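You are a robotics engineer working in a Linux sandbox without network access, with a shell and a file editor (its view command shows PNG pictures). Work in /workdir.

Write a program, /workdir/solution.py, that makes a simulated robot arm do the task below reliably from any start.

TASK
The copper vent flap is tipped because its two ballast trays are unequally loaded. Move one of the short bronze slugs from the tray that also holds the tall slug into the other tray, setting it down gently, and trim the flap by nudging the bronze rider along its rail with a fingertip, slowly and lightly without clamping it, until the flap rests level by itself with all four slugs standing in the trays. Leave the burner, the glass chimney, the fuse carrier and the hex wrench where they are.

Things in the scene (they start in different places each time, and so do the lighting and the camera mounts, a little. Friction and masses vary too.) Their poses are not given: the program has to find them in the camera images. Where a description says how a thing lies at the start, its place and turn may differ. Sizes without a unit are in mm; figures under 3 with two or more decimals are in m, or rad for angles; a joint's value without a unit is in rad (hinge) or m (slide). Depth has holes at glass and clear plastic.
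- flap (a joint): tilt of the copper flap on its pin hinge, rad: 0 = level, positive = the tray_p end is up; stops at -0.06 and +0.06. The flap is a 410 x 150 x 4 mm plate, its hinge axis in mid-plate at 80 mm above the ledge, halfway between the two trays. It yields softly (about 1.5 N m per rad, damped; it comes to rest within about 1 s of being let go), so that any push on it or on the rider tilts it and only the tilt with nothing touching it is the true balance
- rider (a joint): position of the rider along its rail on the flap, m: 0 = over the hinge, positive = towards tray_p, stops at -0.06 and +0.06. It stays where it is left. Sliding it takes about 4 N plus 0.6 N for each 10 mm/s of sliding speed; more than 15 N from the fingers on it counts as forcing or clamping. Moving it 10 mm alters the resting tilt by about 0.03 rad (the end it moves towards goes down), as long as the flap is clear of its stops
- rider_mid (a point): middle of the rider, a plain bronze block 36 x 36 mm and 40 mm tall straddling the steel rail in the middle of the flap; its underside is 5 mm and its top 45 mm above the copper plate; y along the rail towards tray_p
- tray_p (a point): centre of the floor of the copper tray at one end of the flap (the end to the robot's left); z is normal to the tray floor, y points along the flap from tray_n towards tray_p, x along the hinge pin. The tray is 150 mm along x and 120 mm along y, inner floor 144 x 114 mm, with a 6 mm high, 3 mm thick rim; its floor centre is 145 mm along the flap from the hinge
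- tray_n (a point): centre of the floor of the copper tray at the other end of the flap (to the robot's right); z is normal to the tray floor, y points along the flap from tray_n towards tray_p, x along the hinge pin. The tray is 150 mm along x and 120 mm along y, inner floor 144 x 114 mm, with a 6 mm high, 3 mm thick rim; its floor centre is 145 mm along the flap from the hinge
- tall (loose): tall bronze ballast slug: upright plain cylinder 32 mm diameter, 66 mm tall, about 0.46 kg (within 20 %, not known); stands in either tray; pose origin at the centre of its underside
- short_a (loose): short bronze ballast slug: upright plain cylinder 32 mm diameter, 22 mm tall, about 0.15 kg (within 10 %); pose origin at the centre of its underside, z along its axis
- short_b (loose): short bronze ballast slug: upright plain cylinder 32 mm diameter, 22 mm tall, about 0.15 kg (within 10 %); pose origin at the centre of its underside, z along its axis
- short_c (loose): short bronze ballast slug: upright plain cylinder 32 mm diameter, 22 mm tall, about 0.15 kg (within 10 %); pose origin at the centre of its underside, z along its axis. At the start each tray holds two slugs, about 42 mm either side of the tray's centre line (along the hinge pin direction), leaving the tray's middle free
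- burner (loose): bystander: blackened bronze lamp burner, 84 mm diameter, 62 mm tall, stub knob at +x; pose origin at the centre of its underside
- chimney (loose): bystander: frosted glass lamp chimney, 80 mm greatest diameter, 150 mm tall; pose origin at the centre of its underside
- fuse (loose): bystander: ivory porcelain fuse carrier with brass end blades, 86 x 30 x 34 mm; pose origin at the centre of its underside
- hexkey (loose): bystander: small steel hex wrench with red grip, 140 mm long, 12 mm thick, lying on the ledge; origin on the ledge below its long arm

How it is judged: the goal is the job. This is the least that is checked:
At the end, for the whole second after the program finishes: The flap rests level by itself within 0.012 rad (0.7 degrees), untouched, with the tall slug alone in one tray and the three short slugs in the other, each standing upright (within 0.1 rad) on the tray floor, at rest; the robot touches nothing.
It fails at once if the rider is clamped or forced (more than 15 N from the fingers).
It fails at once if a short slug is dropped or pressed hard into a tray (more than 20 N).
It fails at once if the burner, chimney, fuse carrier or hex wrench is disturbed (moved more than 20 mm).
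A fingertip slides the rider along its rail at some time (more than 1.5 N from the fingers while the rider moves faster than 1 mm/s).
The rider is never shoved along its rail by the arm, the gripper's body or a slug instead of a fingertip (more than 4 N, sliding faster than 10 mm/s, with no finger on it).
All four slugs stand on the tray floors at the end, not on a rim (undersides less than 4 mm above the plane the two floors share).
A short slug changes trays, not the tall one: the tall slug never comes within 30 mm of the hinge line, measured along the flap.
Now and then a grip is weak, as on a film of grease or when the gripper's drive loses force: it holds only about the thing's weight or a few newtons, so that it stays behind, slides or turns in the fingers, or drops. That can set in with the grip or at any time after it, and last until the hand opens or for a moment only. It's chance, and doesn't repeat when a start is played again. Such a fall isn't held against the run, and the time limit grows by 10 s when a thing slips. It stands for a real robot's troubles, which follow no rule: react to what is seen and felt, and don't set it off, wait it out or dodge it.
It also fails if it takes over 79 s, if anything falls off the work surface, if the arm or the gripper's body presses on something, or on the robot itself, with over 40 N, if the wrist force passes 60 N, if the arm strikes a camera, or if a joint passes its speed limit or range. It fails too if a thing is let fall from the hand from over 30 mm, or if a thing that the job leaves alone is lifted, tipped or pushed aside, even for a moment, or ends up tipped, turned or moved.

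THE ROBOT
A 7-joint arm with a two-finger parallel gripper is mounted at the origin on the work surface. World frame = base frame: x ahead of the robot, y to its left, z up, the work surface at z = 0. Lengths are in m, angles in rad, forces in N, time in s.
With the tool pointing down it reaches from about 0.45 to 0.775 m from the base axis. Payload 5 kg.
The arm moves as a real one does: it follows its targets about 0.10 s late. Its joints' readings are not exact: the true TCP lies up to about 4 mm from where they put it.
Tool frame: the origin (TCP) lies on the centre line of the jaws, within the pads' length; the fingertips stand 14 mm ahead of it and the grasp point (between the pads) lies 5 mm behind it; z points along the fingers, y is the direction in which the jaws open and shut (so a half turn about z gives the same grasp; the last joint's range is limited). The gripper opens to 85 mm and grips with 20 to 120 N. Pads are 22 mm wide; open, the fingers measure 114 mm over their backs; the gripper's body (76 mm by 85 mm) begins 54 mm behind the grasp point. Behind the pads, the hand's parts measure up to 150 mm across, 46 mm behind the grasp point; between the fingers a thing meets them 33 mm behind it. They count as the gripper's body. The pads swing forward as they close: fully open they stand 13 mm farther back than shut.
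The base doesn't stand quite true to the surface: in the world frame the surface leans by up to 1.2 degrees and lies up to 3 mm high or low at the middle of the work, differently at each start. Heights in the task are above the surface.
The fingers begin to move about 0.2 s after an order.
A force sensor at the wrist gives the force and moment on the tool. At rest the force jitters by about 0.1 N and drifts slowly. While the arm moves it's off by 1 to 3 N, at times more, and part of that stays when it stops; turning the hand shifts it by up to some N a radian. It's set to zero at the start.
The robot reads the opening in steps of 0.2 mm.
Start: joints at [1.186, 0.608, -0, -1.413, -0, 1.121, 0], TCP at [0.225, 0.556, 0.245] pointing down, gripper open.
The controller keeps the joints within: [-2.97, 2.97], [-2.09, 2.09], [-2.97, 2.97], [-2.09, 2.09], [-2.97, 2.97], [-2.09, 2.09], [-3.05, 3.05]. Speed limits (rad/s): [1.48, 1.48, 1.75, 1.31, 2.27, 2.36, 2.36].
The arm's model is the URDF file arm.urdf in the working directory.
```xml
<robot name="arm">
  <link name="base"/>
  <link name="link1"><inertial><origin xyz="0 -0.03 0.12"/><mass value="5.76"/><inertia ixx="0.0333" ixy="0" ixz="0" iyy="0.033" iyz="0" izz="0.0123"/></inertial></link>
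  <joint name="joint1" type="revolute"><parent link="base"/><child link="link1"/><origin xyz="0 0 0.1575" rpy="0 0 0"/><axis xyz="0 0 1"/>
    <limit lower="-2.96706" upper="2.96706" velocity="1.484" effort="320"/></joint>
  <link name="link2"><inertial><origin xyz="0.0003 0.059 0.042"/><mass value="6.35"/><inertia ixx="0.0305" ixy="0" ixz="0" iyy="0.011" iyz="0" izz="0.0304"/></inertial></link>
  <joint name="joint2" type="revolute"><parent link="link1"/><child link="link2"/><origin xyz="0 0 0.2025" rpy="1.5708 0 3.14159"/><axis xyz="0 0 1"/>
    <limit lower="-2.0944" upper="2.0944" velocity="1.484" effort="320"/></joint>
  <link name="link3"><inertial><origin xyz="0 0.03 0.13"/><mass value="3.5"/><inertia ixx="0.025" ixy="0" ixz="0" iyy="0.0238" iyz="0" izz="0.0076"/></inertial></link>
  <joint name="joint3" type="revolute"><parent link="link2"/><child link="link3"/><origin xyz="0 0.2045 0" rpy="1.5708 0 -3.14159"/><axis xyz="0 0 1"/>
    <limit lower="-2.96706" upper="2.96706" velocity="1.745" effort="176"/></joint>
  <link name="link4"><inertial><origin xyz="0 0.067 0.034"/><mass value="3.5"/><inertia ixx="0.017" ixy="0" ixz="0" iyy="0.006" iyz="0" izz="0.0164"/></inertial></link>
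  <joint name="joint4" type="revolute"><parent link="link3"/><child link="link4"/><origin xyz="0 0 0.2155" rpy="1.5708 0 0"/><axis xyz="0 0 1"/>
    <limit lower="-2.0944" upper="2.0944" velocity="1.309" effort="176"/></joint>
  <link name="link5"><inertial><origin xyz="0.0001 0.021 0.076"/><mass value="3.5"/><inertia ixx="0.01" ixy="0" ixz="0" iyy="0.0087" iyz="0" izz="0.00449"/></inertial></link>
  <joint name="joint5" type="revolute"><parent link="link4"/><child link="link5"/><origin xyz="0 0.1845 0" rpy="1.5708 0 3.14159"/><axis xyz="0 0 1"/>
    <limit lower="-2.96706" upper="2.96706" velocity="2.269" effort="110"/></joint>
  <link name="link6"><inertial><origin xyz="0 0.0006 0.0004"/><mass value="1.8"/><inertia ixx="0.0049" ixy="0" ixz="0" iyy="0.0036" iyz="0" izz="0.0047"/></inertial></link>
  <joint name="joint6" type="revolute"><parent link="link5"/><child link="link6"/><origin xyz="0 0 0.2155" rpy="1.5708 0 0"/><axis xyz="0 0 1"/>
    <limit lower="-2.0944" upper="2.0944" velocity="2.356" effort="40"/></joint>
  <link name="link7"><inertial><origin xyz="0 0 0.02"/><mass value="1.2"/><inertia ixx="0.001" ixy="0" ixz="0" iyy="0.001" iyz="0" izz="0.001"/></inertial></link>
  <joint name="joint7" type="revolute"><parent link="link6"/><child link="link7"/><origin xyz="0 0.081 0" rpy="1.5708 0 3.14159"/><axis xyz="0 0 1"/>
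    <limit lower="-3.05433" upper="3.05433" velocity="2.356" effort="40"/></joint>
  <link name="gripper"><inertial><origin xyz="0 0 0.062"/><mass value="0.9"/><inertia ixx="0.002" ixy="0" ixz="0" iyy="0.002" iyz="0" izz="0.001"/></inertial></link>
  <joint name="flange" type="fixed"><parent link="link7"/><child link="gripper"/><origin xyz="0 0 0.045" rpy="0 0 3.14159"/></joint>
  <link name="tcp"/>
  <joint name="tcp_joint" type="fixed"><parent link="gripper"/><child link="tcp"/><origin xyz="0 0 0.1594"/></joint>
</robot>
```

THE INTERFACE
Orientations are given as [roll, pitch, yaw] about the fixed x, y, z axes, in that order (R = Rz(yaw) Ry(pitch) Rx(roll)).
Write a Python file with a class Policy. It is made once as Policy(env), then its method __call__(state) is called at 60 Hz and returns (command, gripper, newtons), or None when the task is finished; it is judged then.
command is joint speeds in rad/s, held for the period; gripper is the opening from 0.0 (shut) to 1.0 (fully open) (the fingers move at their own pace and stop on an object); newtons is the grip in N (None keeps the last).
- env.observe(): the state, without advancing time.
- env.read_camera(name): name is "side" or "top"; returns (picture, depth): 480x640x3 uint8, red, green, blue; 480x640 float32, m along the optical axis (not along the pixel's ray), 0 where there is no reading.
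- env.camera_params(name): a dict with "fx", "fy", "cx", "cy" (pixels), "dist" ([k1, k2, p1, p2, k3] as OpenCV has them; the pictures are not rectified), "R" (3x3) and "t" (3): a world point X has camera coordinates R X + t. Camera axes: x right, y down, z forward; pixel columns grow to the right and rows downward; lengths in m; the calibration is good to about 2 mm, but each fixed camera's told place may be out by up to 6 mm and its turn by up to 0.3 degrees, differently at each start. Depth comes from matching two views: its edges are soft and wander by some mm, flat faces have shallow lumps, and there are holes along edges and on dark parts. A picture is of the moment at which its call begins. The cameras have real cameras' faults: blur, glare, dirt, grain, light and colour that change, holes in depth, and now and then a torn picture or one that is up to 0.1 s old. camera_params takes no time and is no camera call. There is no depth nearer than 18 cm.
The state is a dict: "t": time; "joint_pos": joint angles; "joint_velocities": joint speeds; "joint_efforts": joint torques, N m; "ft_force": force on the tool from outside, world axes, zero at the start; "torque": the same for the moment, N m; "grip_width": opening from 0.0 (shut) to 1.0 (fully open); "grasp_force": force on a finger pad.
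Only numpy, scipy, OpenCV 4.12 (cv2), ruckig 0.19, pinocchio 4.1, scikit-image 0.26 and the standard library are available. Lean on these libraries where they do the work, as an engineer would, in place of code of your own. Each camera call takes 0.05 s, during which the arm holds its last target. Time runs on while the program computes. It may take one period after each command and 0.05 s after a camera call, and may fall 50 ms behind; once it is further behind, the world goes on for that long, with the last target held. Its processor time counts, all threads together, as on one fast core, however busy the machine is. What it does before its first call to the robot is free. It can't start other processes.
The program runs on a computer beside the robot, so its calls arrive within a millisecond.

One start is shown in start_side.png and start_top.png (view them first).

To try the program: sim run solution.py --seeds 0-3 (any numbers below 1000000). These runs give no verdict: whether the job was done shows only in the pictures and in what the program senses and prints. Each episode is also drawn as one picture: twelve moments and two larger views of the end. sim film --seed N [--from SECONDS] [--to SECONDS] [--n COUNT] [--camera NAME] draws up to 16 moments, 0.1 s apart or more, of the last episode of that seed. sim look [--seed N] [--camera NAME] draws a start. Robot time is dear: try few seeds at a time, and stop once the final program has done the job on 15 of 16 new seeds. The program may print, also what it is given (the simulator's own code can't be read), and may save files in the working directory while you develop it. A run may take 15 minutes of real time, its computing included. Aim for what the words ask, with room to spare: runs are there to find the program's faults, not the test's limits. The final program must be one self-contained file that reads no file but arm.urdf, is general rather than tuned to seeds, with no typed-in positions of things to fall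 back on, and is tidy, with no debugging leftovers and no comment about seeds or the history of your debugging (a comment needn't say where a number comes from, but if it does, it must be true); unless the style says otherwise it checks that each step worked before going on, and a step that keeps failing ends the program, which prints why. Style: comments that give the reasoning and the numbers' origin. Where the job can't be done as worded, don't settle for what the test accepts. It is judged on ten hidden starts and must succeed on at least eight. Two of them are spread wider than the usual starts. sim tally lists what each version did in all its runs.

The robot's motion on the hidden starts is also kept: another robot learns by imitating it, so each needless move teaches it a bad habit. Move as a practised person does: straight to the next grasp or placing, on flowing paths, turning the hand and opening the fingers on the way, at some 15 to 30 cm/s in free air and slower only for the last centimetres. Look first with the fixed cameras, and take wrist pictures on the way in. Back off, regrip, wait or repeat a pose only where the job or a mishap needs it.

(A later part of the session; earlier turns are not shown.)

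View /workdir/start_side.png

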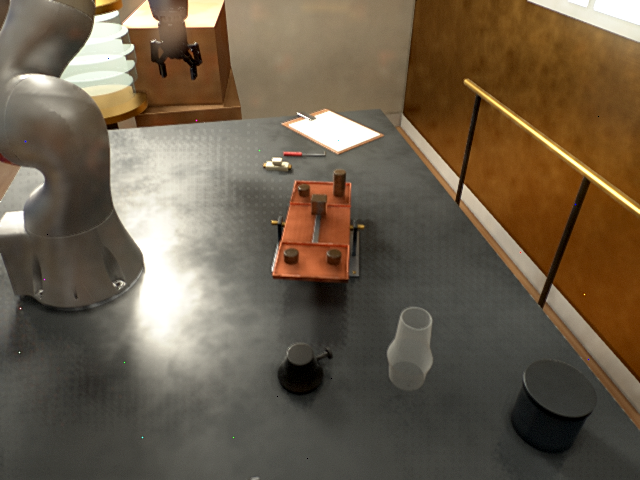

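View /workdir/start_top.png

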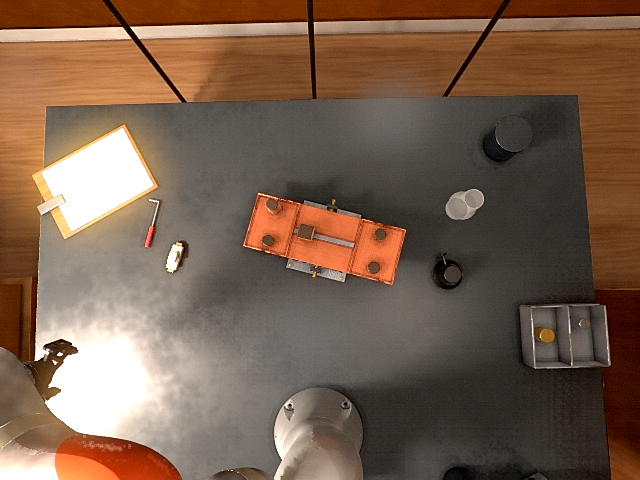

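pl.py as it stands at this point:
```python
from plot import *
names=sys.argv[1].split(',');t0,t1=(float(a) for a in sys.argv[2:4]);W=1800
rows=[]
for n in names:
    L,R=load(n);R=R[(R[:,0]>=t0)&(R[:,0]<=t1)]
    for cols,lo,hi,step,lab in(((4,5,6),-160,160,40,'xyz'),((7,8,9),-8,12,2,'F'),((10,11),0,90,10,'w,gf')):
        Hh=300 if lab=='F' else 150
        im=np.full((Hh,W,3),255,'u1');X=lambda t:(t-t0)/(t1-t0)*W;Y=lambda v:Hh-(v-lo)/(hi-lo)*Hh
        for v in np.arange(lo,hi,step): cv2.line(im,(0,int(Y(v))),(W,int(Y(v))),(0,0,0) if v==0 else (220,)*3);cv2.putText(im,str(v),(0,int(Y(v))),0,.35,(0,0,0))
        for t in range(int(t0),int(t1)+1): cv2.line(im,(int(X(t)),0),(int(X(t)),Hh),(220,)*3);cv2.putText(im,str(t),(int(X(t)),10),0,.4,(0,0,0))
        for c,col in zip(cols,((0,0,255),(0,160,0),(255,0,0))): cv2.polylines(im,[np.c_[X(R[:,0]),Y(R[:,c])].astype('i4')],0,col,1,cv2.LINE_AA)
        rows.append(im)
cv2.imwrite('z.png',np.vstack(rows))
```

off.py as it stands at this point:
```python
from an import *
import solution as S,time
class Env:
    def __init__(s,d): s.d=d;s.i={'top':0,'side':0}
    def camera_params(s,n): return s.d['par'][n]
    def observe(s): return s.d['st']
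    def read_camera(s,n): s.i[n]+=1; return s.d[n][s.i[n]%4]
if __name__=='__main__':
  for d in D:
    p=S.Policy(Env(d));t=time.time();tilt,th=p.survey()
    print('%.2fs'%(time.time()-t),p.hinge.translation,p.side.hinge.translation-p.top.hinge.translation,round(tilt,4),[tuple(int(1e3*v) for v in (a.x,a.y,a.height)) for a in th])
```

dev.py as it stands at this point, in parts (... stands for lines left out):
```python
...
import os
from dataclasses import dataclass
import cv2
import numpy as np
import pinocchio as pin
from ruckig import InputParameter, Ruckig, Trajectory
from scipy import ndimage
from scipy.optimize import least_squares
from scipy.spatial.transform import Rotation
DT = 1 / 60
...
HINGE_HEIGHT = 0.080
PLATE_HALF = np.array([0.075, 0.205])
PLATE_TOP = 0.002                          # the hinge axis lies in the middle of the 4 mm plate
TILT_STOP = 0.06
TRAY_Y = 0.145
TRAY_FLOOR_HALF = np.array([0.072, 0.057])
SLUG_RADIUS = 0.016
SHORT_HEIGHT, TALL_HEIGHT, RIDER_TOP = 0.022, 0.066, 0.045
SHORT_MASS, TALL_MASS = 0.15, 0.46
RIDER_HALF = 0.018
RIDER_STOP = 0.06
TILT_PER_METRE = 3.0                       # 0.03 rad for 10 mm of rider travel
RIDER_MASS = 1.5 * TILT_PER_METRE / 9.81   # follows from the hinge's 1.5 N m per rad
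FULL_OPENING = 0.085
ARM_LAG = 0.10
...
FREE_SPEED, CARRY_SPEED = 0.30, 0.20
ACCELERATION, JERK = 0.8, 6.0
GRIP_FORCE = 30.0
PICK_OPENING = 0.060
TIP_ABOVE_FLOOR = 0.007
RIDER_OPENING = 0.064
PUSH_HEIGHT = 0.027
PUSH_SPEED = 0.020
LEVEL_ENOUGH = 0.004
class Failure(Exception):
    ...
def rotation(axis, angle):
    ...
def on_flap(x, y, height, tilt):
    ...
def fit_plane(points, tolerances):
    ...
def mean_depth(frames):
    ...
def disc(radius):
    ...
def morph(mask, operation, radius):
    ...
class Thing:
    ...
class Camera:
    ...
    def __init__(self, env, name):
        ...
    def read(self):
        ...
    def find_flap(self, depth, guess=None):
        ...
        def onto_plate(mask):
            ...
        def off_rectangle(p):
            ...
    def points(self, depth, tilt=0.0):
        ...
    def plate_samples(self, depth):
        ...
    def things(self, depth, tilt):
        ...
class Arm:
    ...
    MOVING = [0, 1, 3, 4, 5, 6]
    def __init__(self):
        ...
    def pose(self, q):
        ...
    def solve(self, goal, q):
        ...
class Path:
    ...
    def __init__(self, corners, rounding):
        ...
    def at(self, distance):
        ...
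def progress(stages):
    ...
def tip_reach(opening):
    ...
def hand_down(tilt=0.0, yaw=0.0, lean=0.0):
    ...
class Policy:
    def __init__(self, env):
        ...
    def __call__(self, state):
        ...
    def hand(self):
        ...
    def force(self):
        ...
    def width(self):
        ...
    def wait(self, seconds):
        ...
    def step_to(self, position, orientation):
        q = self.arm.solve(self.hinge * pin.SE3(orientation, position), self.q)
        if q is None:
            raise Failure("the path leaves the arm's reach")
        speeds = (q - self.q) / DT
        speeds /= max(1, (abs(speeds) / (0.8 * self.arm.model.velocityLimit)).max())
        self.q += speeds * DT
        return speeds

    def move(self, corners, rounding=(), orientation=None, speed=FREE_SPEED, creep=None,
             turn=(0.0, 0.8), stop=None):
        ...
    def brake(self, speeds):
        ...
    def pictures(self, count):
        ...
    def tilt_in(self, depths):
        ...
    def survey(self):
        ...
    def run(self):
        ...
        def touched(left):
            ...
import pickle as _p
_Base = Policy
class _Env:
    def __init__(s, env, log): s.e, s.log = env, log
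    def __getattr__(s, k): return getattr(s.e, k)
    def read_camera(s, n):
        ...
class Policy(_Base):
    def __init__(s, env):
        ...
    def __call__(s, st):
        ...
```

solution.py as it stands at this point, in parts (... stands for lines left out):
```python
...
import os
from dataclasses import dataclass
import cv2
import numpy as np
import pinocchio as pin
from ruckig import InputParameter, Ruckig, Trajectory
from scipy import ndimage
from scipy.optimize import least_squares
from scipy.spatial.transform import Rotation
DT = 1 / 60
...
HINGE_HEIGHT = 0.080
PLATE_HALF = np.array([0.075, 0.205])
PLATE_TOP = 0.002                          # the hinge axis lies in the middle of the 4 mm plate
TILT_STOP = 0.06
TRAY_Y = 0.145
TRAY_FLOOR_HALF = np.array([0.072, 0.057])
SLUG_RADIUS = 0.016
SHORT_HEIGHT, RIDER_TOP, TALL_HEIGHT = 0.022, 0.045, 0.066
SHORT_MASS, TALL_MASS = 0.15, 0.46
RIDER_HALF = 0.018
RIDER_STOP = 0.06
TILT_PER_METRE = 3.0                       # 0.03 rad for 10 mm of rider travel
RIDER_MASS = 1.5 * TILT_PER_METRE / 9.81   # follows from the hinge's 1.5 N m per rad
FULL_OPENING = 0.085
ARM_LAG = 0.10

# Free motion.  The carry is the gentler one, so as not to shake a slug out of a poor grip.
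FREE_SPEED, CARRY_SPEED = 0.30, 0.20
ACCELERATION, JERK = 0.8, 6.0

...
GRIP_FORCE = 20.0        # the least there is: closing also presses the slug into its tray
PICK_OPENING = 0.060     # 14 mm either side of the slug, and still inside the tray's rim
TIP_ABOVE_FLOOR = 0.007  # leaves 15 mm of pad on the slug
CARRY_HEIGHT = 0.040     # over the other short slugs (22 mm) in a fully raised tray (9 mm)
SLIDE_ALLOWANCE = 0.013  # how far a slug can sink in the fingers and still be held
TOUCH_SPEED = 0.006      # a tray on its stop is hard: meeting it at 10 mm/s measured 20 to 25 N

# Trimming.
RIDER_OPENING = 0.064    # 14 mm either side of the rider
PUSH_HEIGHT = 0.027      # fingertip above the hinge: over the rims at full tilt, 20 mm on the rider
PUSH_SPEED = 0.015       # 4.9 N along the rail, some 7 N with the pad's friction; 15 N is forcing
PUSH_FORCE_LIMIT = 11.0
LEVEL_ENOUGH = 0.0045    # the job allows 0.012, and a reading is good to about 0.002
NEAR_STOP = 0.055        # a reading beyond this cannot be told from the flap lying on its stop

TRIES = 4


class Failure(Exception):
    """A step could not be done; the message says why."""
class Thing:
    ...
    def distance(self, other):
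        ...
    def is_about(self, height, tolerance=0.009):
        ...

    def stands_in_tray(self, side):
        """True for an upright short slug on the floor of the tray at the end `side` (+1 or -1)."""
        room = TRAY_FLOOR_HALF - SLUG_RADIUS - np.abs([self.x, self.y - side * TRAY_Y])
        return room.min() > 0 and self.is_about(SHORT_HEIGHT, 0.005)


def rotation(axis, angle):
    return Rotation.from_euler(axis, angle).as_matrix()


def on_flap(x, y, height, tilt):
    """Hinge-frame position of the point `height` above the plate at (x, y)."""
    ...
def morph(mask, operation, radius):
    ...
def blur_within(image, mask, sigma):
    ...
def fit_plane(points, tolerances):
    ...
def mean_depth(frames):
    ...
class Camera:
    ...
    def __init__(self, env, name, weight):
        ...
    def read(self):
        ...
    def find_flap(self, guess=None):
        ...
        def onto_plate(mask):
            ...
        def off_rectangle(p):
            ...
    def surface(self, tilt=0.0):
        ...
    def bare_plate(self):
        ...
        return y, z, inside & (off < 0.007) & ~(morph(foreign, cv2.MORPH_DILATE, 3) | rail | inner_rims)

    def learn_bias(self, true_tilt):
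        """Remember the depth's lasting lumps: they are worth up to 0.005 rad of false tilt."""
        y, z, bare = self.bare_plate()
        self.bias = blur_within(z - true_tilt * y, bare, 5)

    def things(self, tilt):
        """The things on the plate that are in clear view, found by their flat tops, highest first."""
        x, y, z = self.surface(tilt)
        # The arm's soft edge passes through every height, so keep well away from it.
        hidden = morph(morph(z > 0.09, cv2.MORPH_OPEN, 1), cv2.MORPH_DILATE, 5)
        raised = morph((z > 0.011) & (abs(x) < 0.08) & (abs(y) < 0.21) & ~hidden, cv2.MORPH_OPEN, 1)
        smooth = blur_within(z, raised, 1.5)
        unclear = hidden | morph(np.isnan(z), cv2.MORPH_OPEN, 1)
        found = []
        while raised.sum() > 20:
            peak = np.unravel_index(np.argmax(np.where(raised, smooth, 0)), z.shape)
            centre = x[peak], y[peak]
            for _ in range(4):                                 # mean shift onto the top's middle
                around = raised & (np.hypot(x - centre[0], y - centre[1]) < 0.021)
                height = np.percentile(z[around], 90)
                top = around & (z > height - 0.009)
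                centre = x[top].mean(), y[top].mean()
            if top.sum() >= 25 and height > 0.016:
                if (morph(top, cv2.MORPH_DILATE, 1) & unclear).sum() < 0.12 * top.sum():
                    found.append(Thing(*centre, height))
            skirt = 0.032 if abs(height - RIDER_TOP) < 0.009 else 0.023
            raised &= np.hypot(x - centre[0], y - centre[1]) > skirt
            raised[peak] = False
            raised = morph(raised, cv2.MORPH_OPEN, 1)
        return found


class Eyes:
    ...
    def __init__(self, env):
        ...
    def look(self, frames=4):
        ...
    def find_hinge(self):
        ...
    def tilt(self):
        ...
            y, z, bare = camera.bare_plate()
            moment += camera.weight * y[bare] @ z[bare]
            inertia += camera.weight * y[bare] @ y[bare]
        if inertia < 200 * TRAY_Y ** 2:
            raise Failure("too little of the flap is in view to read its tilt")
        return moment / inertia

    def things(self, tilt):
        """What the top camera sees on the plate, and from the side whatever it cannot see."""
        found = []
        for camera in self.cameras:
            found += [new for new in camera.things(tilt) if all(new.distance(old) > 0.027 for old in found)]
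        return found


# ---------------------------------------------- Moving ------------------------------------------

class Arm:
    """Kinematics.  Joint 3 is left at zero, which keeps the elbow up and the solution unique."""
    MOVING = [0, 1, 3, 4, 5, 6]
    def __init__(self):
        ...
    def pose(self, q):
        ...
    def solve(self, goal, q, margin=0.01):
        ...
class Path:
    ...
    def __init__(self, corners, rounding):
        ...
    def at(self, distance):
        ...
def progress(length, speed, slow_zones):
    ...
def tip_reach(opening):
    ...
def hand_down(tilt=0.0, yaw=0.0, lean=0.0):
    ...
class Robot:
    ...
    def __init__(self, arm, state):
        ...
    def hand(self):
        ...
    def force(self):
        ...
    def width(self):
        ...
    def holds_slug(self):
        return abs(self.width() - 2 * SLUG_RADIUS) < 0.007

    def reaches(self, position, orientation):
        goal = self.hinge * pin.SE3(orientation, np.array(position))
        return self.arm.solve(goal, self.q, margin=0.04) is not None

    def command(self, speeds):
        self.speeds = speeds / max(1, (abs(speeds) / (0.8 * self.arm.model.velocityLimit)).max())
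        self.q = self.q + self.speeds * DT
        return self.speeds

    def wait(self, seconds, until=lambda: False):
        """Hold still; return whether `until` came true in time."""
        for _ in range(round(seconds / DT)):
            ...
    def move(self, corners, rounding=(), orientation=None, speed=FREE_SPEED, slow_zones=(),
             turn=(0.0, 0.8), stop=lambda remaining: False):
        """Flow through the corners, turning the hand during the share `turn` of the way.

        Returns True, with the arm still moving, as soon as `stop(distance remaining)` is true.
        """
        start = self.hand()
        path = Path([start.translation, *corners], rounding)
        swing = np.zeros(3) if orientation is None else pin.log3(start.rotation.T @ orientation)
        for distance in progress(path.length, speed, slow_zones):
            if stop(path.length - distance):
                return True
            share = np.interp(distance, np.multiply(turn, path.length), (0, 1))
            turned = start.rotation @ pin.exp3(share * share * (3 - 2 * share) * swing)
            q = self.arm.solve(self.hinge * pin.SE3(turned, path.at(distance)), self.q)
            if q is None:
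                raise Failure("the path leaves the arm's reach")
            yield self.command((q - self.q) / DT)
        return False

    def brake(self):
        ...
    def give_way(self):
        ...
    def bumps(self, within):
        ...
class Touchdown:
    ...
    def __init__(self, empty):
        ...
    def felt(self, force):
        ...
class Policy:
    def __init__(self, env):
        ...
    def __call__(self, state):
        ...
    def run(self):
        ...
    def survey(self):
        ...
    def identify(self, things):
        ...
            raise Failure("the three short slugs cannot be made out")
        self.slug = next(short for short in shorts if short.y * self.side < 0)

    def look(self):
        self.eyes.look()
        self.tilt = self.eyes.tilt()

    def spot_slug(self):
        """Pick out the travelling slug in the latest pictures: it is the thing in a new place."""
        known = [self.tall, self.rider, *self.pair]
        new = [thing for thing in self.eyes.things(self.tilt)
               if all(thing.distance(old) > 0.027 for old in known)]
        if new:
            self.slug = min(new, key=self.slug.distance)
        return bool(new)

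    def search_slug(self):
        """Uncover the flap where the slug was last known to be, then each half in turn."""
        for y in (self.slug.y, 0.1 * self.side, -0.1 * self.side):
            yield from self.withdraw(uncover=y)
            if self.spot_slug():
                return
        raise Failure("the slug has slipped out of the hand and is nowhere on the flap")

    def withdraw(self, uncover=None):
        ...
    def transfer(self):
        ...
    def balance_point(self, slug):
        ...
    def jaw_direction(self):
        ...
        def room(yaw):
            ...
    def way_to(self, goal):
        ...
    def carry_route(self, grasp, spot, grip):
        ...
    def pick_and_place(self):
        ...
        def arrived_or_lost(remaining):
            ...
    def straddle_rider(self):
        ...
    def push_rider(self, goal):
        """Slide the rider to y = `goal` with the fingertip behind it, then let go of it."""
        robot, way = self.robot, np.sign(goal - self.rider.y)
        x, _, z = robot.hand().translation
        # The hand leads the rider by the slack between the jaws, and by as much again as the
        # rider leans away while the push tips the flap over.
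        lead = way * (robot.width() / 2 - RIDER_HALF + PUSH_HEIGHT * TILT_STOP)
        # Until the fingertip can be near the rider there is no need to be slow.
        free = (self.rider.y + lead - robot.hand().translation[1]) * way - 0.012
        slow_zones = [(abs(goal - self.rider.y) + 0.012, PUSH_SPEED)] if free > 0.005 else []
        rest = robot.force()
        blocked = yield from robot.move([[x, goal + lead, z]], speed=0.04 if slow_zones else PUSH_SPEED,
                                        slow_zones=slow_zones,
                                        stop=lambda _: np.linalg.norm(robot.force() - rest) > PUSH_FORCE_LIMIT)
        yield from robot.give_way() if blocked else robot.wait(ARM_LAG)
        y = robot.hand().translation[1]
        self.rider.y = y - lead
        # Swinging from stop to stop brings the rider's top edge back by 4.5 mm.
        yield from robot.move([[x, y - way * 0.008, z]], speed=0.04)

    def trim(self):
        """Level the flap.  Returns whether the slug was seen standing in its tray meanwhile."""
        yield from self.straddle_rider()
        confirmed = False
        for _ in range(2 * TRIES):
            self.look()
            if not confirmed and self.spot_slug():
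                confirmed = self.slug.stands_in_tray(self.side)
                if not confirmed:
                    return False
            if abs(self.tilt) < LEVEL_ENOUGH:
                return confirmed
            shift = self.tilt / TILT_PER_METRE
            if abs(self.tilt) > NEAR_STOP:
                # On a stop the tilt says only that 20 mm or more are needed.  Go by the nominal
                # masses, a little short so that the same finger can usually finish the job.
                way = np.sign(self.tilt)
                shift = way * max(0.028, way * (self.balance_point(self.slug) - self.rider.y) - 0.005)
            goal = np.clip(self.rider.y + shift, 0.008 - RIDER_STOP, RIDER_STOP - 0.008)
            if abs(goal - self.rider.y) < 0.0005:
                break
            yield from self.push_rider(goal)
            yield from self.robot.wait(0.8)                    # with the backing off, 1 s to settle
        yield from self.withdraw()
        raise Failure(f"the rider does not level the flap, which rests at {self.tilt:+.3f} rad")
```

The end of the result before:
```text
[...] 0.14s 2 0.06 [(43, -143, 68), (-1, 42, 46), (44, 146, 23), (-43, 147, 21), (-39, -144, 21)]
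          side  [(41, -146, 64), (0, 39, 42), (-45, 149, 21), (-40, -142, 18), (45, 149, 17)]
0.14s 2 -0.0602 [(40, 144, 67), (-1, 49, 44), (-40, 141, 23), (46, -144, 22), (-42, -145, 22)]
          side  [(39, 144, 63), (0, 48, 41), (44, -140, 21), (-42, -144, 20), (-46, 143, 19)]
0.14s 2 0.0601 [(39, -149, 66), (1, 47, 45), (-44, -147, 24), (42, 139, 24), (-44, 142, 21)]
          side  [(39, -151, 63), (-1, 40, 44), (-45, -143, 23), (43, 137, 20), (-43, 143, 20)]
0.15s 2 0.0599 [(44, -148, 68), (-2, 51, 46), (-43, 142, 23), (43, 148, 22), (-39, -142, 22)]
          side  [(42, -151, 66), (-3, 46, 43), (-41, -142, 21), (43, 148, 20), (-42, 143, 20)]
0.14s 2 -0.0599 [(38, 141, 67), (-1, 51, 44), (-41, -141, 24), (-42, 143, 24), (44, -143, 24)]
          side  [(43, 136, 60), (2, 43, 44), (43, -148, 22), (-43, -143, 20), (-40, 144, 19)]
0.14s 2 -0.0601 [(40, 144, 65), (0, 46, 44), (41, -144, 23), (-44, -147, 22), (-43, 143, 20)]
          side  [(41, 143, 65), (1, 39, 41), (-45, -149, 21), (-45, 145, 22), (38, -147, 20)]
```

```bash
cd /workdir; rm -f log/*; cat solution.py devtail.py > dev.py; sim run dev.py --seeds 0-3
```

```text
seed 0: ran (23.13 s, 0.23 s of it while the program computed)
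  peaks (forces smoothed over 0.04 s; joint_speed as a share of its limit): {'wrist_N': 8.28, 'joint_speed': 0.5}
  printed:
    pnp True side 1.0 t 10.1 [  1.7 146.   13.3] [ 0.52  -0.017  0.082] 2
    look 11.8 tilt -0.0595 rider 0.0467
      spot False 0.002 0.145 0.0220
    look 17.3 tilt -0.0256 rider 0.0062
      spot True 0.002 0.148 0.0222
    look 20.2 tilt 0.0007 rider -0.0023
    look 21.3 tilt 0.0011 rider -0.0023
    Done: the flap rests at +0.0011 rad.
    log/022746 end 21.325
seed 1: ran (24.27 s, 0.25 s of it while the program computed)
  peaks (forces smoothed over 0.04 s; joint_speed as a share of its limit): {'wrist_N': 7.84, 'joint_speed': 0.45}
  printed:
    pnp True side -1.0 t 7.0 [  -0.3 -146.1   31.8] [ 0.615 -0.01   0.078] 2
    look 9.0 tilt -0.0626 rider 0.0474
      spot True -0.002 -0.141 0.0230
    look 14.9 tilt -0.0492 rider 0.0018
    look 18.3 tilt 0.0046 rider -0.0146
    look 21.3 tilt -0.0043 rider -0.0130
    look 22.5 tilt -0.0038 rider -0.0130
    Done: the flap rests at -0.0038 rad.
    log/000684 end 22.4667
seed 2: ran (23.06 s, 0.26 s of it while the program computed)
  peaks (forces smoothed over 0.04 s; joint_speed as a share of its limit): {'wrist_N': 8.24, 'joint_speed': 0.56}
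  printed:
    pnp True side 1.0 t 10.2 [  0.4 146.   12.1] [0.574 0.048 0.083] 2
    look 11.9 tilt -0.0623 rider 0.0488
      spot False 0.000 0.145 0.0220
    look 17.2 tilt -0.0251 rider 0.0105
      spot True -0.003 0.150 0.0227
    look 20.1 tilt 0.0022 rider 0.0022
    look 21.3 tilt 0.0003 rider 0.0022
    Done: the flap rests at +0.0003 rad.
    log/034843 end 21.2583
seed 3: ran (24.71 s, 0.14 s of it while the program computed)
  peaks (forces smoothed over 0.04 s; joint_speed as a share of its limit): {'wrist_N': 8.12, 'joint_speed': 0.44}
  printed:
    pnp True side 1.0 t 10.0 [ -0.6 146.   14.5] [0.572 0.    0.078] 2
    look 11.6 tilt -0.0597 rider 0.0507
      spot False -0.001 0.145 0.0220
    look 17.6 tilt -0.0593 rider 0.0038
      spot True 0.001 0.150 0.0222
    look 21.8 tilt -0.0013 rider -0.0242
    look 22.9 tilt -0.0023 rider -0.0242
    Done: the flap rests at -0.0023 rad.
    log/012515 end 22.9167
seed 0 drawn, picture: /workdir/pics/film_22_0.png
seed 1 drawn, picture: /workdir/pics/film_22_1.png
seed 2 drawn, picture: /workdir/pics/film_22_2.png
seed 3 drawn, picture: /workdir/pics/film_22_3.png
4 run
```

```bash
cd /workdir; python3 pl.py 000684,012515 2 23
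```

View /workdir/z.png

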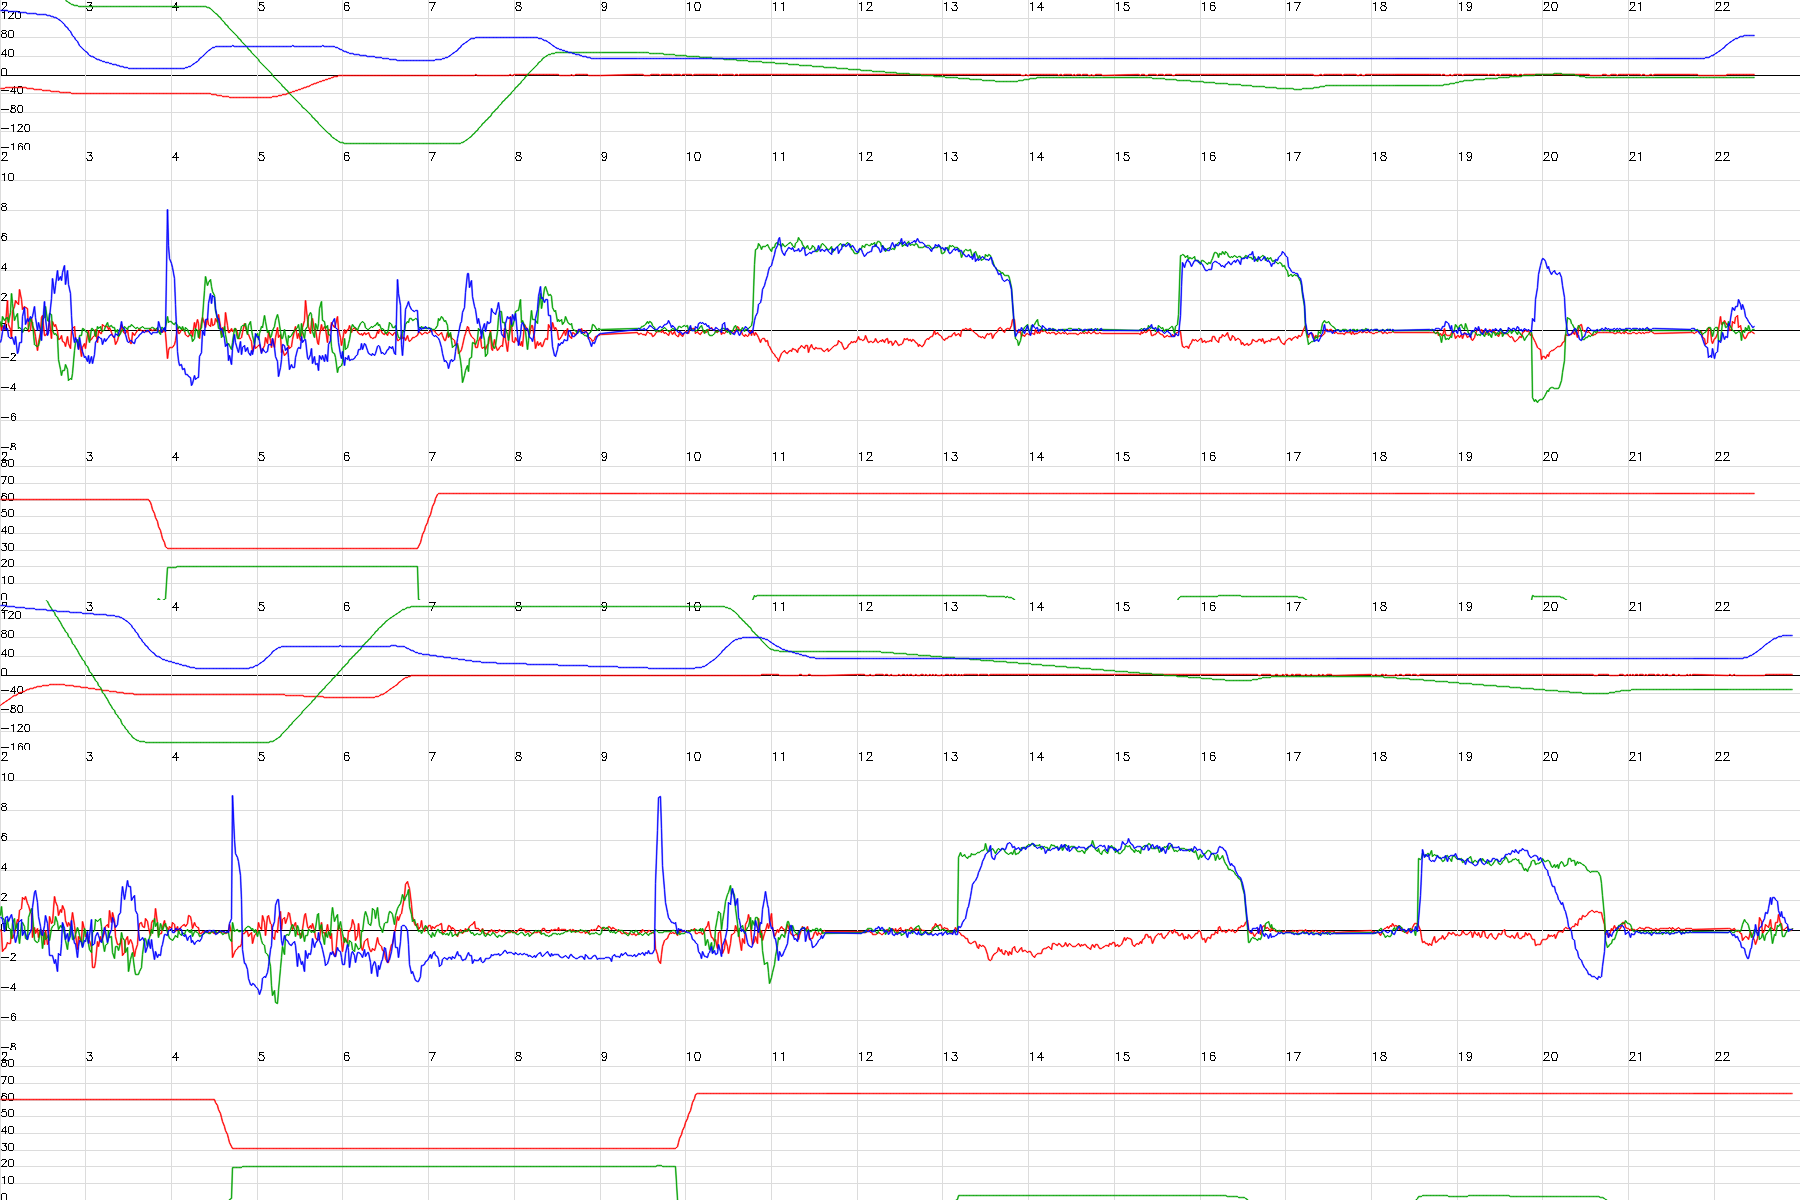

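```bash
cd /workdir; python3 - <<'E'
s=open('solution.py').read()
s=s.replace("""        # The hand leads the rider by the slack between the jaws, and by as much again as the
        # rider leans away while the push tips the flap over.
        lead = way * (robot.width() / 2 - RIDER_HALF + PUSH_HEIGHT * TILT_STOP)""","""        # The hand leads the rider by the slack between the jaws, plus the distance by which the
        # rider leans away: the push tips the flap some way, but friction holds it short of its stop.
        lead = way * (robot.width() / 2 - RIDER_HALF + PUSH_HEIGHT * 0.6 * TILT_STOP)""")
s=s.replace("LEVEL_ENOUGH = 0.0045 ","LEVEL_ENOUGH = 0.005  ")
open('solution.py','w').write(s)
E
cat > droptail.py <<'E'

_B2 = Policy
class Policy(_B2):
    dropped = False
    def __call__(s, st):
        r = super().__call__(st)
        if r and not s.dropped and st['grasp_force'] > 10:
            s.t0 = getattr(s, 't0', st['t'])
            delay = {15543: 0.0, 35898: 0.55, 17815: 0.95, 48058: 1.45, 4369: 1.7, 43358: 0.3, 628: 1.6}.get(int(abs(s.log['par']['top']['t'][0]) * 1e6), 1.2)
            if st['t'] - s.t0 >= delay:
                s.dropped = True; s.robot.opening = 0.042; print('let go at', st['t'], s.robot.hand().translation)
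        return r
E
cat solution.py devtail.py droptail.py > drop.py; sim run drop.py --seeds 4-9
```

```text
seed 4: ran (29.1 s, 0.23 s of it while the program computed)
  peaks (forces smoothed over 0.04 s; joint_speed as a share of its limit): {'wrist_N': 7.86, 'joint_speed': 0.39}
  printed:
    let go at 5.2167 [-0.04334818 -0.01808525  0.0618695 ]
    pnp False side -1.0 t 5.7 [-21.5 -81.1  61.9] [ 0.541 -0.079  0.081] 2
    look 6.7 tilt -0.0582 rider 0.0512
      spot True -0.027 -0.058 0.0226
    pnp True side -1.0 t 11.2 [   2.7 -146.2   33.6] [ 0.541 -0.079  0.081] 2
    look 13.3 tilt -0.0599 rider 0.0512
      spot True 0.006 -0.149 0.0221
    look 19.1 tilt 0.0449 rider 0.0057
    look 23.0 tilt -0.0056 rider 0.0207
    look 26.1 tilt -0.0009 rider 0.0188
    look 27.2 tilt 0.0003 rider 0.0188
    Done: the flap rests at +0.0003 rad.
    log/012696 end 27.2167
seed 5: ran (31.97 s, 0.3 s of it while the program computed)
  peaks (forces smoothed over 0.04 s; joint_speed as a share of its limit): {'wrist_N': 7.46, 'joint_speed': 0.57}
  printed:
    let go at 4.9167 [-0.0385191  -0.14246962  0.01336998]
    pnp False side 1.0 t 5.3 [ -38.6 -142.5   43.7] [ 0.64  -0.017  0.08 ] 2
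    look 6.8 tilt 0.0583 rider 0.0474
      spot True -0.040 -0.139 0.0249
    pnp True side 1.0 t 14.7 [ -2.1 146.   13.2] [ 0.64  -0.017  0.08 ] 2
    look 16.4 tilt -0.0629 rider 0.0474
      spot False -0.002 0.145 0.0220
    look 21.7 tilt -0.0633 rider 0.0089
      spot True -0.004 0.148 0.0223
    look 25.9 tilt 0.0083 rider -0.0191
    look 29.0 tilt 0.0008 rider -0.0163
    look 30.1 tilt -0.0007 rider -0.0163
    Done: the flap rests at -0.0007 rad.
    log/015543 end 30.1333
seed 6: ran (31.51 s, 0.33 s of it while the program computed)
  peaks (forces smoothed over 0.04 s; joint_speed as a share of its limit): {'wrist_N': 8.25, 'joint_speed': 0.54}
  printed:
    let go at 5.0833 [-0.04141588 -0.10721915  0.0618695 ]
    pnp False side 1.0 t 5.5 [-46.5 -40.8  61.9] [0.496 0.04  0.081] 2
    look 6.7 tilt 0.0273 rider 0.0425
      spot True -0.048 -0.034 0.0235
    pnp True side 1.0 t 13.7 [  0.8 146.2  16.6] [0.496 0.04  0.081] 2
    look 15.4 tilt -0.0599 rider 0.0425
      spot False 0.001 0.145 0.0220
    look 20.6 tilt -0.0563 rider 0.0053
      spot False 0.001 0.145 0.0220
    look 24.8 tilt 0.0347 rider -0.0227
      spot True -0.000 0.150 0.0221
    look 28.5 tilt -0.0047 rider -0.0112
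    look 29.6 tilt -0.0032 rider -0.0112
    Done: the flap rests at -0.0032 rad.
    log/035898 end 29.6333
seed 7: ran (28.33 s, 0.25 s of it while the program computed)
  peaks (forces smoothed over 0.04 s; joint_speed as a share of its limit): {'wrist_N': 8.3, 'joint_speed': 0.58}
  printed:
    let go at 4.5833 [-0.048       0.02879242  0.0618695 ]
    pnp False side -1.0 t 5.0 [-39.  -36.9  61.9] [0.59  0.119 0.084] 2
    look 6.0 tilt -0.0606 rider 0.0493
      spot True -0.048 -0.013 0.0212
    pnp True side -1.0 t 10.7 [   3.2 -146.2   33.5] [0.59  0.119 0.084] 2
    look 12.8 tilt -0.0609 rider 0.0493
      spot True 0.005 -0.148 0.0212
    look 18.7 tilt -0.0613 rider 0.0024
    look 22.9 tilt -0.0066 rider -0.0256
    look 25.3 tilt 0.0013 rider -0.0278
    look 26.5 tilt -0.0001 rider -0.0278
    Done: the flap rests at -0.0001 rad.
    log/017815 end 26.5
seed 8: ran (20.61 s, 0.14 s of it while the program computed)
  peaks (forces smoothed over 0.04 s; joint_speed as a share of its limit): {'wrist_N': 8.26, 'joint_speed': 0.42}
  printed:
    let go at 5.65 [-0.048      0.0653303  0.0618695]
    pnp False side 1.0 t 6.1 [-27.  126.4  61.8] [0.599 0.189 0.079] 2
    look 7.0 tilt -0.0594 rider 0.0462
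      spot True -0.044 0.111 0.0235
    look 8.8 tilt -0.0581 rider 0.0462
      spot True -0.044 0.106 0.0211
    look 13.5 tilt -0.0575 rider 0.0182
    look 17.6 tilt 0.0004 rider -0.0098
    look 18.8 tilt -0.0001 rider -0.0098
    Done: the flap rests at -0.0001 rad.
    log/048058 end 18.8167
seed 9: ran (36.11 s, 0.34 s of it while the program computed)
  peaks (forces smoothed over 0.04 s; joint_speed as a share of its limit): {'wrist_N': 7.44, 'joint_speed': 0.45}
  printed:
    let go at 6.4 [-0.03526895  0.11795682  0.0618695 ]
    pnp False side 1.0 t 6.8 [  1.6 147.3  46. ] [0.604 0.035 0.079] 2
    look 8.3 tilt -0.0633 rider 0.0508
      spot True 0.000 0.145 0.0227
    look 10.2 tilt -0.0606 rider 0.0508
      spot True 0.001 0.134 0.0296
    look 11.8 tilt -0.0612 rider 0.0508
      spot True 0.001 0.146 0.0222
    look 13.8 tilt -0.0614 rider 0.0508
      spot True -0.000 0.136 0.0283
    look 15.4 tilt -0.0624 rider 0.0508
      spot True 0.000 0.145 0.0219
    look 17.4 tilt -0.0633 rider 0.0508
      spot True -0.000 0.138 0.0273
    look 19.0 tilt -0.0613 rider 0.0508
      spot True 0.001 0.146 0.0223
    look 21.0 tilt -0.0626 rider 0.0508
      spot True -0.002 0.142 0.0251
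    look 26.4 tilt -0.0614 rider 0.0123
    look 30.5 tilt -0.0060 rider -0.0157
    look 33.0 tilt 0.0011 rider -0.0177
    look 34.1 tilt -0.0002 rider -0.0177
    Done: the flap rests at -0.0002 rad.
    log/004369 end 34.1333
seed 4 drawn, picture: /workdir/pics/film_28_4.png
seed 5 drawn, picture: /workdir/pics/film_28_5.png
seed 6 drawn, picture: /workdir/pics/film_28_6.png
seed 7 drawn, picture: /workdir/pics/film_28_7.png
seed 8 drawn, picture: /workdir/pics/film_28_8.png
seed 9 drawn, picture: /workdir/pics/film_28_9.png
6 run
```

```bash
cd /workdir; python3 - <<'E'
s=open('solution.py').read()
def rep(a,b):
    global s
    assert s.count(a)==1,a
    s=s.replace(a,b)
rep("""TILT_PER_METRE = 3.0                       # 0.03 rad for 10 mm of rider travel
RIDER_MASS = 1.5 * TILT_PER_METRE / 9.81   # follows from the hinge's 1.5 N m per rad
""","""RIDER_MASS = 1.5 * 3.0 / 9.81              # from 1.5 N m per rad and 0.03 rad per 10 mm of travel
""")
rep("""LEVEL_ENOUGH =""","""TILT_PER_METRE = 3.2     # per metre of rider travel, as measured; the description says about 3
LEVEL_ENOUGH =""")
rep("NEAR_STOP = 0.055 ","NEAR_STOP = 0.056 ")
rep('''    def things(self, tilt):
        """What the top camera sees on the plate, and from the side whatever it cannot see."""
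        found = []
        for camera in self.cameras:
            found += [new for new in camera.things(tilt) if all(new.distance(old) > 0.027 for old in found)]
        return found
''','''    def things(self, tilt):
        """What the top camera sees on the plate, and from the side whatever it cannot see."""
        found = []
        for camera in self.cameras:
            found += other_than(found, camera.things(tilt))
        return found
''')
rep('''def rotation(axis''','''def other_than(known, things):
    """Those of `things` that are not in a known one's place.  Two slugs are at least 32 mm apart."""
    return [thing for thing in things if all(thing.distance(old) > 0.027 for old in known)]


def rotation(axis''')
rep('''    def spot_slug(self):
        """Pick out the travelling slug in the latest pictures: it is the thing in a new place."""
        known = [self.tall, self.rider, *self.pair]
        new = [thing for thing in self.eyes.things(self.tilt)
               if all(thing.distance(old) > 0.027 for old in known)]
        if new:
''','''    def spot_slug(self):
        """Pick out the travelling slug in the latest pictures: it is the thing in a new place.

        From the side a finger can merge with it, so that camera is believed only if it shows
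        a slug standing in the new tray.
        """
        known = [self.tall, self.rider, *self.pair]
        new = other_than(known, self.eyes.top.things(self.tilt)) or [
            thing for thing in other_than(known, self.eyes.things(self.tilt))
            if thing.stands_in_tray(self.side)]
        if new:
''')
rep('''                # On a stop the tilt says only that 20 mm or more are needed.  Go by the nominal
                # masses, a little short so that the same finger can usually finish the job.
                way = np.sign(self.tilt)
                shift = way * max(0.028, way * (self.balance_point(self.slug) - self.rider.y) - 0.005)
''','''                # On a stop the tilt says only that 19 mm or more are needed, but anywhere within
                # 17 mm of the balance gives a reading.  Go by the nominal masses, and a little
                # beyond, since lying on this stop speaks against the nearer possibilities.
                way = np.sign(self.tilt)
                nominal = way * (self.balance_point(self.slug) - self.rider.y)
                shift = way * max(0.025, nominal + 0.006)
''')
rep('''            y = min(limits, key=lambda y: abs(y - here[1]) + abs(y)) if limits[0] < here[1] < limits[1] \\
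                else here[1]
''','''            y = here[1]
            if limits[0] < y < limits[1]:                      # take the nearer, more central way out
                y = limits[np.argmin(abs(limits - y) + abs(limits))]
''')
open('solution.py','w').write(s)
E
cat > kin.py <<'E'
from off import *
import pinocchio as pin
rng=np.random.default_rng(0)
p=S.Policy(Env(D[0]));arm=p.robot.arm;bad=0
for i in range(250):
    x,y,yaw=rng.uniform(.45,.70),rng.uniform(-.2,.28),rng.uniform(-.65,.65)
    side=rng.choice([-1,1]);sx=rng.choice([-1,-1,1])
    r=p.robot=S.Robot(arm,dict(D[0]['st']));r.hinge=pin.SE3(S.rotation('z',yaw),np.array([x,y,.08]))
    p.eyes.top.origin=r.hinge.actInv(np.array([.39,0,1.22]))
    T=S.Thing;p.side=side;p.tilt=side*.06;p.tall=T(-sx*.042,-side*.145,.066);p.slug=T(sx*.042,-side*.145,.022);p.pair=[T(a,side*.145,.022) for a in(-.042,.042)];p.rider=T(0,rng.choice([-.05,.05]),.045)
    rs=np.hypot(*r.hinge.act(np.array([p.slug.x,p.slug.y,0]))[:2]);rt=np.hypot(*r.hinge.act(np.array([0,side*.145,0]))[:2])
    p.look=lambda:None
    def job():
        yield from p.pick_and_place();yield from p.straddle_rider();yield from p.push_rider(-np.sign(p.rider.y)*.03);yield from p.withdraw(p.slug.y)
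    vm=0
    try:
        for v in job():
            vm=max(vm,(abs(v)/arm.model.velocityLimit).max())
            r.state.update(joint_pos=r.q,grip_width=max(r.opening,.031)/.085,grasp_force=20*(r.opening==0))
        if vm>.75: print('fast',vm,x,y,yaw,round(rs,3),round(rt,3))
    except S.Failure as e: bad+=1;print(e,np.round([x,y,yaw,rs,rt],3),r.hand().translation)
print(bad)
E
OMP_NUM_THREADS=1 python3 kin.py
```

```text
the slug or its tray is out of reach [ 0.684  0.192 -0.646  0.853  0.601] [-0.5856  0.0148  0.1653]
fast 0.7771441547301612 0.672568588001198 -0.09096435510397774 0.16014328809185518 0.61 0.734
fast 0.7999999999999999 0.698774126308831 0.2554929639701274 -0.051941318898175104 0.741 0.812
fast 0.7999999999999999 0.6277857194974374 0.24738864957442158 -0.5005875767348232 0.54 0.792
the slug or its tray is out of reach [ 0.682  0.265 -0.631  0.877  0.614] [-0.5407 -0.0339  0.1653]
fast 0.7999999999999999 0.6893025449027408 -0.128593274128401 0.6144174579698415 0.787 0.606
the slug or its tray is out of reach [ 0.467  0.204 -0.563  0.368  0.634] [-0.3921  0.169   0.1653]
fast 0.7999999999999999 0.6720295801647949 -0.0915826743596843 -0.48807888241413144 0.601 0.741
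fast 0.7772977256884133 0.5516275841870316 0.23678030159790253 -0.5940130448613345 0.514 0.727
fast 0.7999999999999999 0.6987293370402294 -0.048347098223503915 -0.41247390739546885 0.798 0.666
fast 0.7999999999999999 0.6954856732816765 0.07426988821877173 -0.6416684525363968 0.779 0.61
the slug or its tray is out of reach [ 0.466  0.148 -0.536  0.583  0.392] [-0.415   0.2277  0.1653]
fast 0.7999999999999999 0.6971738333419548 -0.11218720415565502 0.6019248821615474 0.581 0.813
the path leaves the arm's reach [ 0.636  0.209 -0.469  0.805  0.576] [0.0043 0.1603 0.1228]
fast 0.7999999999999999 0.6954570807179484 0.20501946993698883 -0.09866156892278333 0.643 0.791
the path leaves the arm's reach [ 0.684 -0.155 -0.644  0.808  0.656] [0.0175 0.1645 0.1178]
fast 0.7999999999999999 0.6976861795603054 -0.07294633837354886 0.42990254517305015 0.601 0.785
fast 0.7999999999999999 0.6692332233322527 0.22946967850569683 -0.5872547264975361 0.569 0.827
fast 0.7999999999999999 0.6440079131111951 0.19870309181044438 -0.3125864220195885 0.564 0.766
fast 0.7999999999999999 0.6818897023664906 0.026856413840071564 0.5141160792919425 0.589 0.76
fast 0.7867069359113019 0.5184327925583491 0.25025263342614595 -0.6171974170639751 0.43 0.706
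fast 0.7999999999999999 0.6956909862985413 0.005789025992706531 0.43835525357461014 0.608 0.768
fast 0.7999999999999999 0.6405429157650968 0.21015889774986263 -0.4773539848164253 0.81 0.58
the path leaves the arm's reach [0.695 0.001 0.634 0.819 0.62 ] [ 0.0558 -0.111   0.1204]
fast 0.7999999999999999 0.6393405030892805 0.20605952508737957 -0.4723523897473436 0.545 0.781
the slug or its tray is out of reach [ 0.458 -0.113  0.355  0.368  0.566] [0.0142 0.7088 0.1653]
fast 0.7999999999999999 0.6852442406253436 0.06429178299283683 0.5481034245210926 0.597 0.763
fast 0.7859656091831286 0.6600703899623994 -0.013888037950224974 0.4084908497035947 0.573 0.733
fast 0.7875814811039294 0.6424475565916036 -0.14076688248168626 0.2357868003842457 0.568 0.733
fast 0.7999999999999999 0.6838172653252685 0.128708820687777 -0.1725081770717906 0.618 0.759
fast 0.7999999999999999 0.6569060481820431 0.2104882049282405 -0.5111062102987078 0.778 0.592
the slug or its tray is out of reach [ 0.478  0.169 -0.624  0.367  0.632] [-0.4312  0.1664  0.1653]
fast 0.7999999999999999 0.6629895922297946 0.19179841812251003 -0.4737649274120044 0.636 0.797
fast 0.7999999999999999 0.6870883756836815 -0.050143927567244784 0.33342442791981086 0.604 0.758
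9
```

```bash
cd /workdir; python3 - <<'E'
s=open('solution.py').read()
def rep(a,b):
    global s
    assert s.count(a)==1,a
    s=s.replace(a,b)
rep('''        for distance in progress(path.length, speed, slow_zones):
            if stop''','''        distances, tick = progress(path.length, speed, slow_zones), -1.0
        while tick < len(distances) - 1:
            distance = np.interp(tick + 1, np.arange(len(distances)), distances)
            if stop''')
rep('''            yield self.command((q - self.q) / DT)
        return False''','''            speeds = (q - self.q) / DT
            tick += self.allowed_share(speeds)                 # near full stretch: slower, same path
            yield self.command(speeds)
        return False''')
rep('''    def command(self, speeds):
        self.speeds = speeds / max(1, (abs(speeds) / (0.8 * self.arm.model.velocityLimit)).max())
''','''    def allowed_share(self, speeds):
        """The factor, at most 1, that keeps every joint within 75 % of its speed limit."""
        return 1 / max(1, (abs(speeds) / (0.75 * self.arm.model.velocityLimit)).max())

    def command(self, speeds):
        self.speeds = speeds * self.allowed_share(speeds)
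''')
open('solution.py','w').write(s)
E
OMP_NUM_THREADS=1 python3 kin.py | grep -v fast; rm log/*; cat solution.py devtail.py > dev.py; sim run dev.py --seeds 100-107 | grep -v drawn
```

```text
the slug or its tray is out of reach [ 0.684  0.192 -0.646  0.853  0.601] [-0.5856  0.0148  0.1653]
the slug or its tray is out of reach [ 0.682  0.265 -0.631  0.877  0.614] [-0.5407 -0.0339  0.1653]
the slug or its tray is out of reach [ 0.467  0.204 -0.563  0.368  0.634] [-0.3921  0.169   0.1653]
the slug or its tray is out of reach [ 0.466  0.148 -0.536  0.583  0.392] [-0.415   0.2277  0.1653]
the path leaves the arm's reach [ 0.636  0.209 -0.469  0.805  0.576] [0.0127 0.1569 0.1196]
the path leaves the arm's reach [ 0.684 -0.155 -0.644  0.808  0.656] [0.0268 0.1573 0.1113]
the path leaves the arm's reach [0.695 0.001 0.634 0.819 0.62 ] [ 0.0502 -0.1248  0.1141]
the slug or its tray is out of reach [ 0.458 -0.113  0.355  0.368  0.566] [0.0142 0.7088 0.1653]
the slug or its tray is out of reach [ 0.478  0.169 -0.624  0.367  0.632] [-0.4312  0.1664  0.1653]
9
seed 100: ran (27.72 s, 0.32 s of it while the program computed)
  peaks (forces smoothed over 0.04 s; joint_speed as a share of its limit): {'wrist_N': 7.96, 'joint_speed': 0.52}
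  printed:
    pnp True side 1.0 t 9.8 [  2.5 146.1  14.5] [0.532 0.012 0.079] 2
    look 11.5 tilt -0.0601 rider 0.0466
      spot False 0.003 0.145 0.0220
    look 17.6 tilt -0.0608 rider -0.0044
      spot True -0.000 0.142 0.0219
    look 21.6 tilt 0.0067 rider -0.0294
    look 24.7 tilt 0.0018 rider -0.0273
    look 25.8 tilt 0.0000 rider -0.0273
    Done: the flap rests at +0.0000 rad.
    log/028628 end 25.8333
seed 101: ran (24.37 s, 0.26 s of it while the program computed)
  peaks (forces smoothed over 0.04 s; joint_speed as a share of its limit): {'wrist_N': 10.4, 'joint_speed': 0.45}
  printed:
    pnp True side 1.0 t 10.1 [ -0.4 146.   13.6] [ 0.477 -0.024  0.075] 2
    look 11.8 tilt -0.0617 rider 0.0458
      spot False -0.000 0.145 0.0220
    look 18.3 tilt -0.0390 rider -0.0093
      spot True -0.003 0.148 0.0231
    look 21.4 tilt 0.0001 rider -0.0215
    look 22.6 tilt -0.0016 rider -0.0215
    Done: the flap rests at -0.0016 rad.
    log/006983 end 22.55
seed 102: ran (25.55 s, 0.3 s of it while the program computed)
  peaks (forces smoothed over 0.04 s; joint_speed as a share of its limit): {'wrist_N': 7.38, 'joint_speed': 0.43}
  printed:
    pnp True side -1.0 t 7.0 [-1.00e-01 -1.46e+02  3.08e+01] [ 0.463 -0.093  0.077] 2
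    look 9.0 tilt -0.0605 rider 0.0407
      spot True 0.003 -0.145 0.0233
    look 15.3 tilt 0.0586 rider -0.0115
    look 19.8 tilt 0.0176 rider 0.0135
    look 22.5 tilt 0.0001 rider 0.0190
    look 23.7 tilt 0.0010 rider 0.0190
    Done: the flap rests at +0.0010 rad.
    log/016449 end 23.6833
seed 103: ran (24.67 s, 0.23 s of it while the program computed)
  peaks (forces smoothed over 0.04 s; joint_speed as a share of its limit): {'wrist_N': 7.54, 'joint_speed': 0.36}
  printed:
    pnp True side -1.0 t 6.3 [   1.1 -146.    31.9] [0.459 0.08  0.08 ] 2
    look 8.4 tilt -0.0592 rider 0.0406
      spot True 0.003 -0.136 0.0229
    look 14.4 tilt -0.0600 rider -0.0081
    look 18.4 tilt 0.0211 rider -0.0331
    look 21.7 tilt 0.0010 rider -0.0265
    look 22.9 tilt -0.0013 rider -0.0265
    Done: the flap rests at -0.0013 rad.
    log/009165 end 22.8667
seed 104: ran (24.67 s, 0.28 s of it while the program computed)
  peaks (forces smoothed over 0.04 s; joint_speed as a share of its limit): {'wrist_N': 7.3, 'joint_speed': 0.5}
  printed:
    pnp True side 1.0 t 10.1 [ -1.7 146.   14. ] [ 0.543 -0.018  0.078] 2
    look 11.8 tilt -0.0618 rider 0.0434
      spot False -0.002 0.145 0.0220
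    look 18.1 tilt 0.0351 rider -0.0084
      spot True -0.004 0.147 0.0219
    look 21.7 tilt -0.0010 rider 0.0025
    look 22.9 tilt -0.0006 rider 0.0025
    Done: the flap rests at -0.0006 rad.
    log/029611 end 22.85
seed 105: ran (21.16 s, 0.33 s of it while the program computed)
  peaks (forces smoothed over 0.04 s; joint_speed as a share of its limit): {'wrist_N': 7.57, 'joint_speed': 0.39}
  printed:
    pnp True side -1.0 t 6.4 [  -0.7 -146.1   31. ] [0.487 0.109 0.078] 2
    look 8.5 tilt -0.0611 rider 0.0487
      spot True 0.001 -0.139 0.0227
    look 14.9 tilt -0.0445 rider -0.0056
    look 18.1 tilt 0.0031 rider -0.0195
    look 19.3 tilt 0.0013 rider -0.0195
    Done: the flap rests at +0.0013 rad.
    log/001535 end 19.3
seed 106: ran (28.29 s, 0.17 s of it while the program computed)
  peaks (forces smoothed over 0.04 s; joint_speed as a share of its limit): {'wrist_N': 8.36, 'joint_speed': 0.5}
  printed:
    pnp True side 1.0 t 10.2 [  1.2 146.   14.2] [ 0.621 -0.018  0.08 ] 2
    look 11.9 tilt -0.0614 rider 0.0469
      spot False 0.001 0.145 0.0220
    look 17.9 tilt 0.0592 rider -0.0008
      spot True -0.002 0.144 0.0223
    look 22.4 tilt 0.0297 rider 0.0242
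    look 25.4 tilt -0.0044 rider 0.0334
    look 26.5 tilt -0.0036 rider 0.0334
    Done: the flap rests at -0.0036 rad.
    log/002741 end 26.5333
seed 107: ran (23.82 s, 0.23 s of it while the program computed)
  peaks (forces smoothed over 0.04 s; joint_speed as a share of its limit): {'wrist_N': 10.17, 'joint_speed': 0.41}
  printed:
    pnp True side 1.0 t 10.1 [1.000e-01 1.461e+02 1.420e+01] [ 0.485 -0.056  0.078] 2
    look 11.8 tilt -0.0619 rider 0.0453
      spot False 0.000 0.145 0.0220
    look 17.8 tilt -0.0348 rider -0.0025
      spot True -0.003 0.146 0.0230
    look 20.8 tilt -0.0007 rider -0.0133
    look 22.0 tilt 0.0006 rider -0.0133
    Done: the flap rests at +0.0006 rad.
    log/035353 end 21.975
8 run
```

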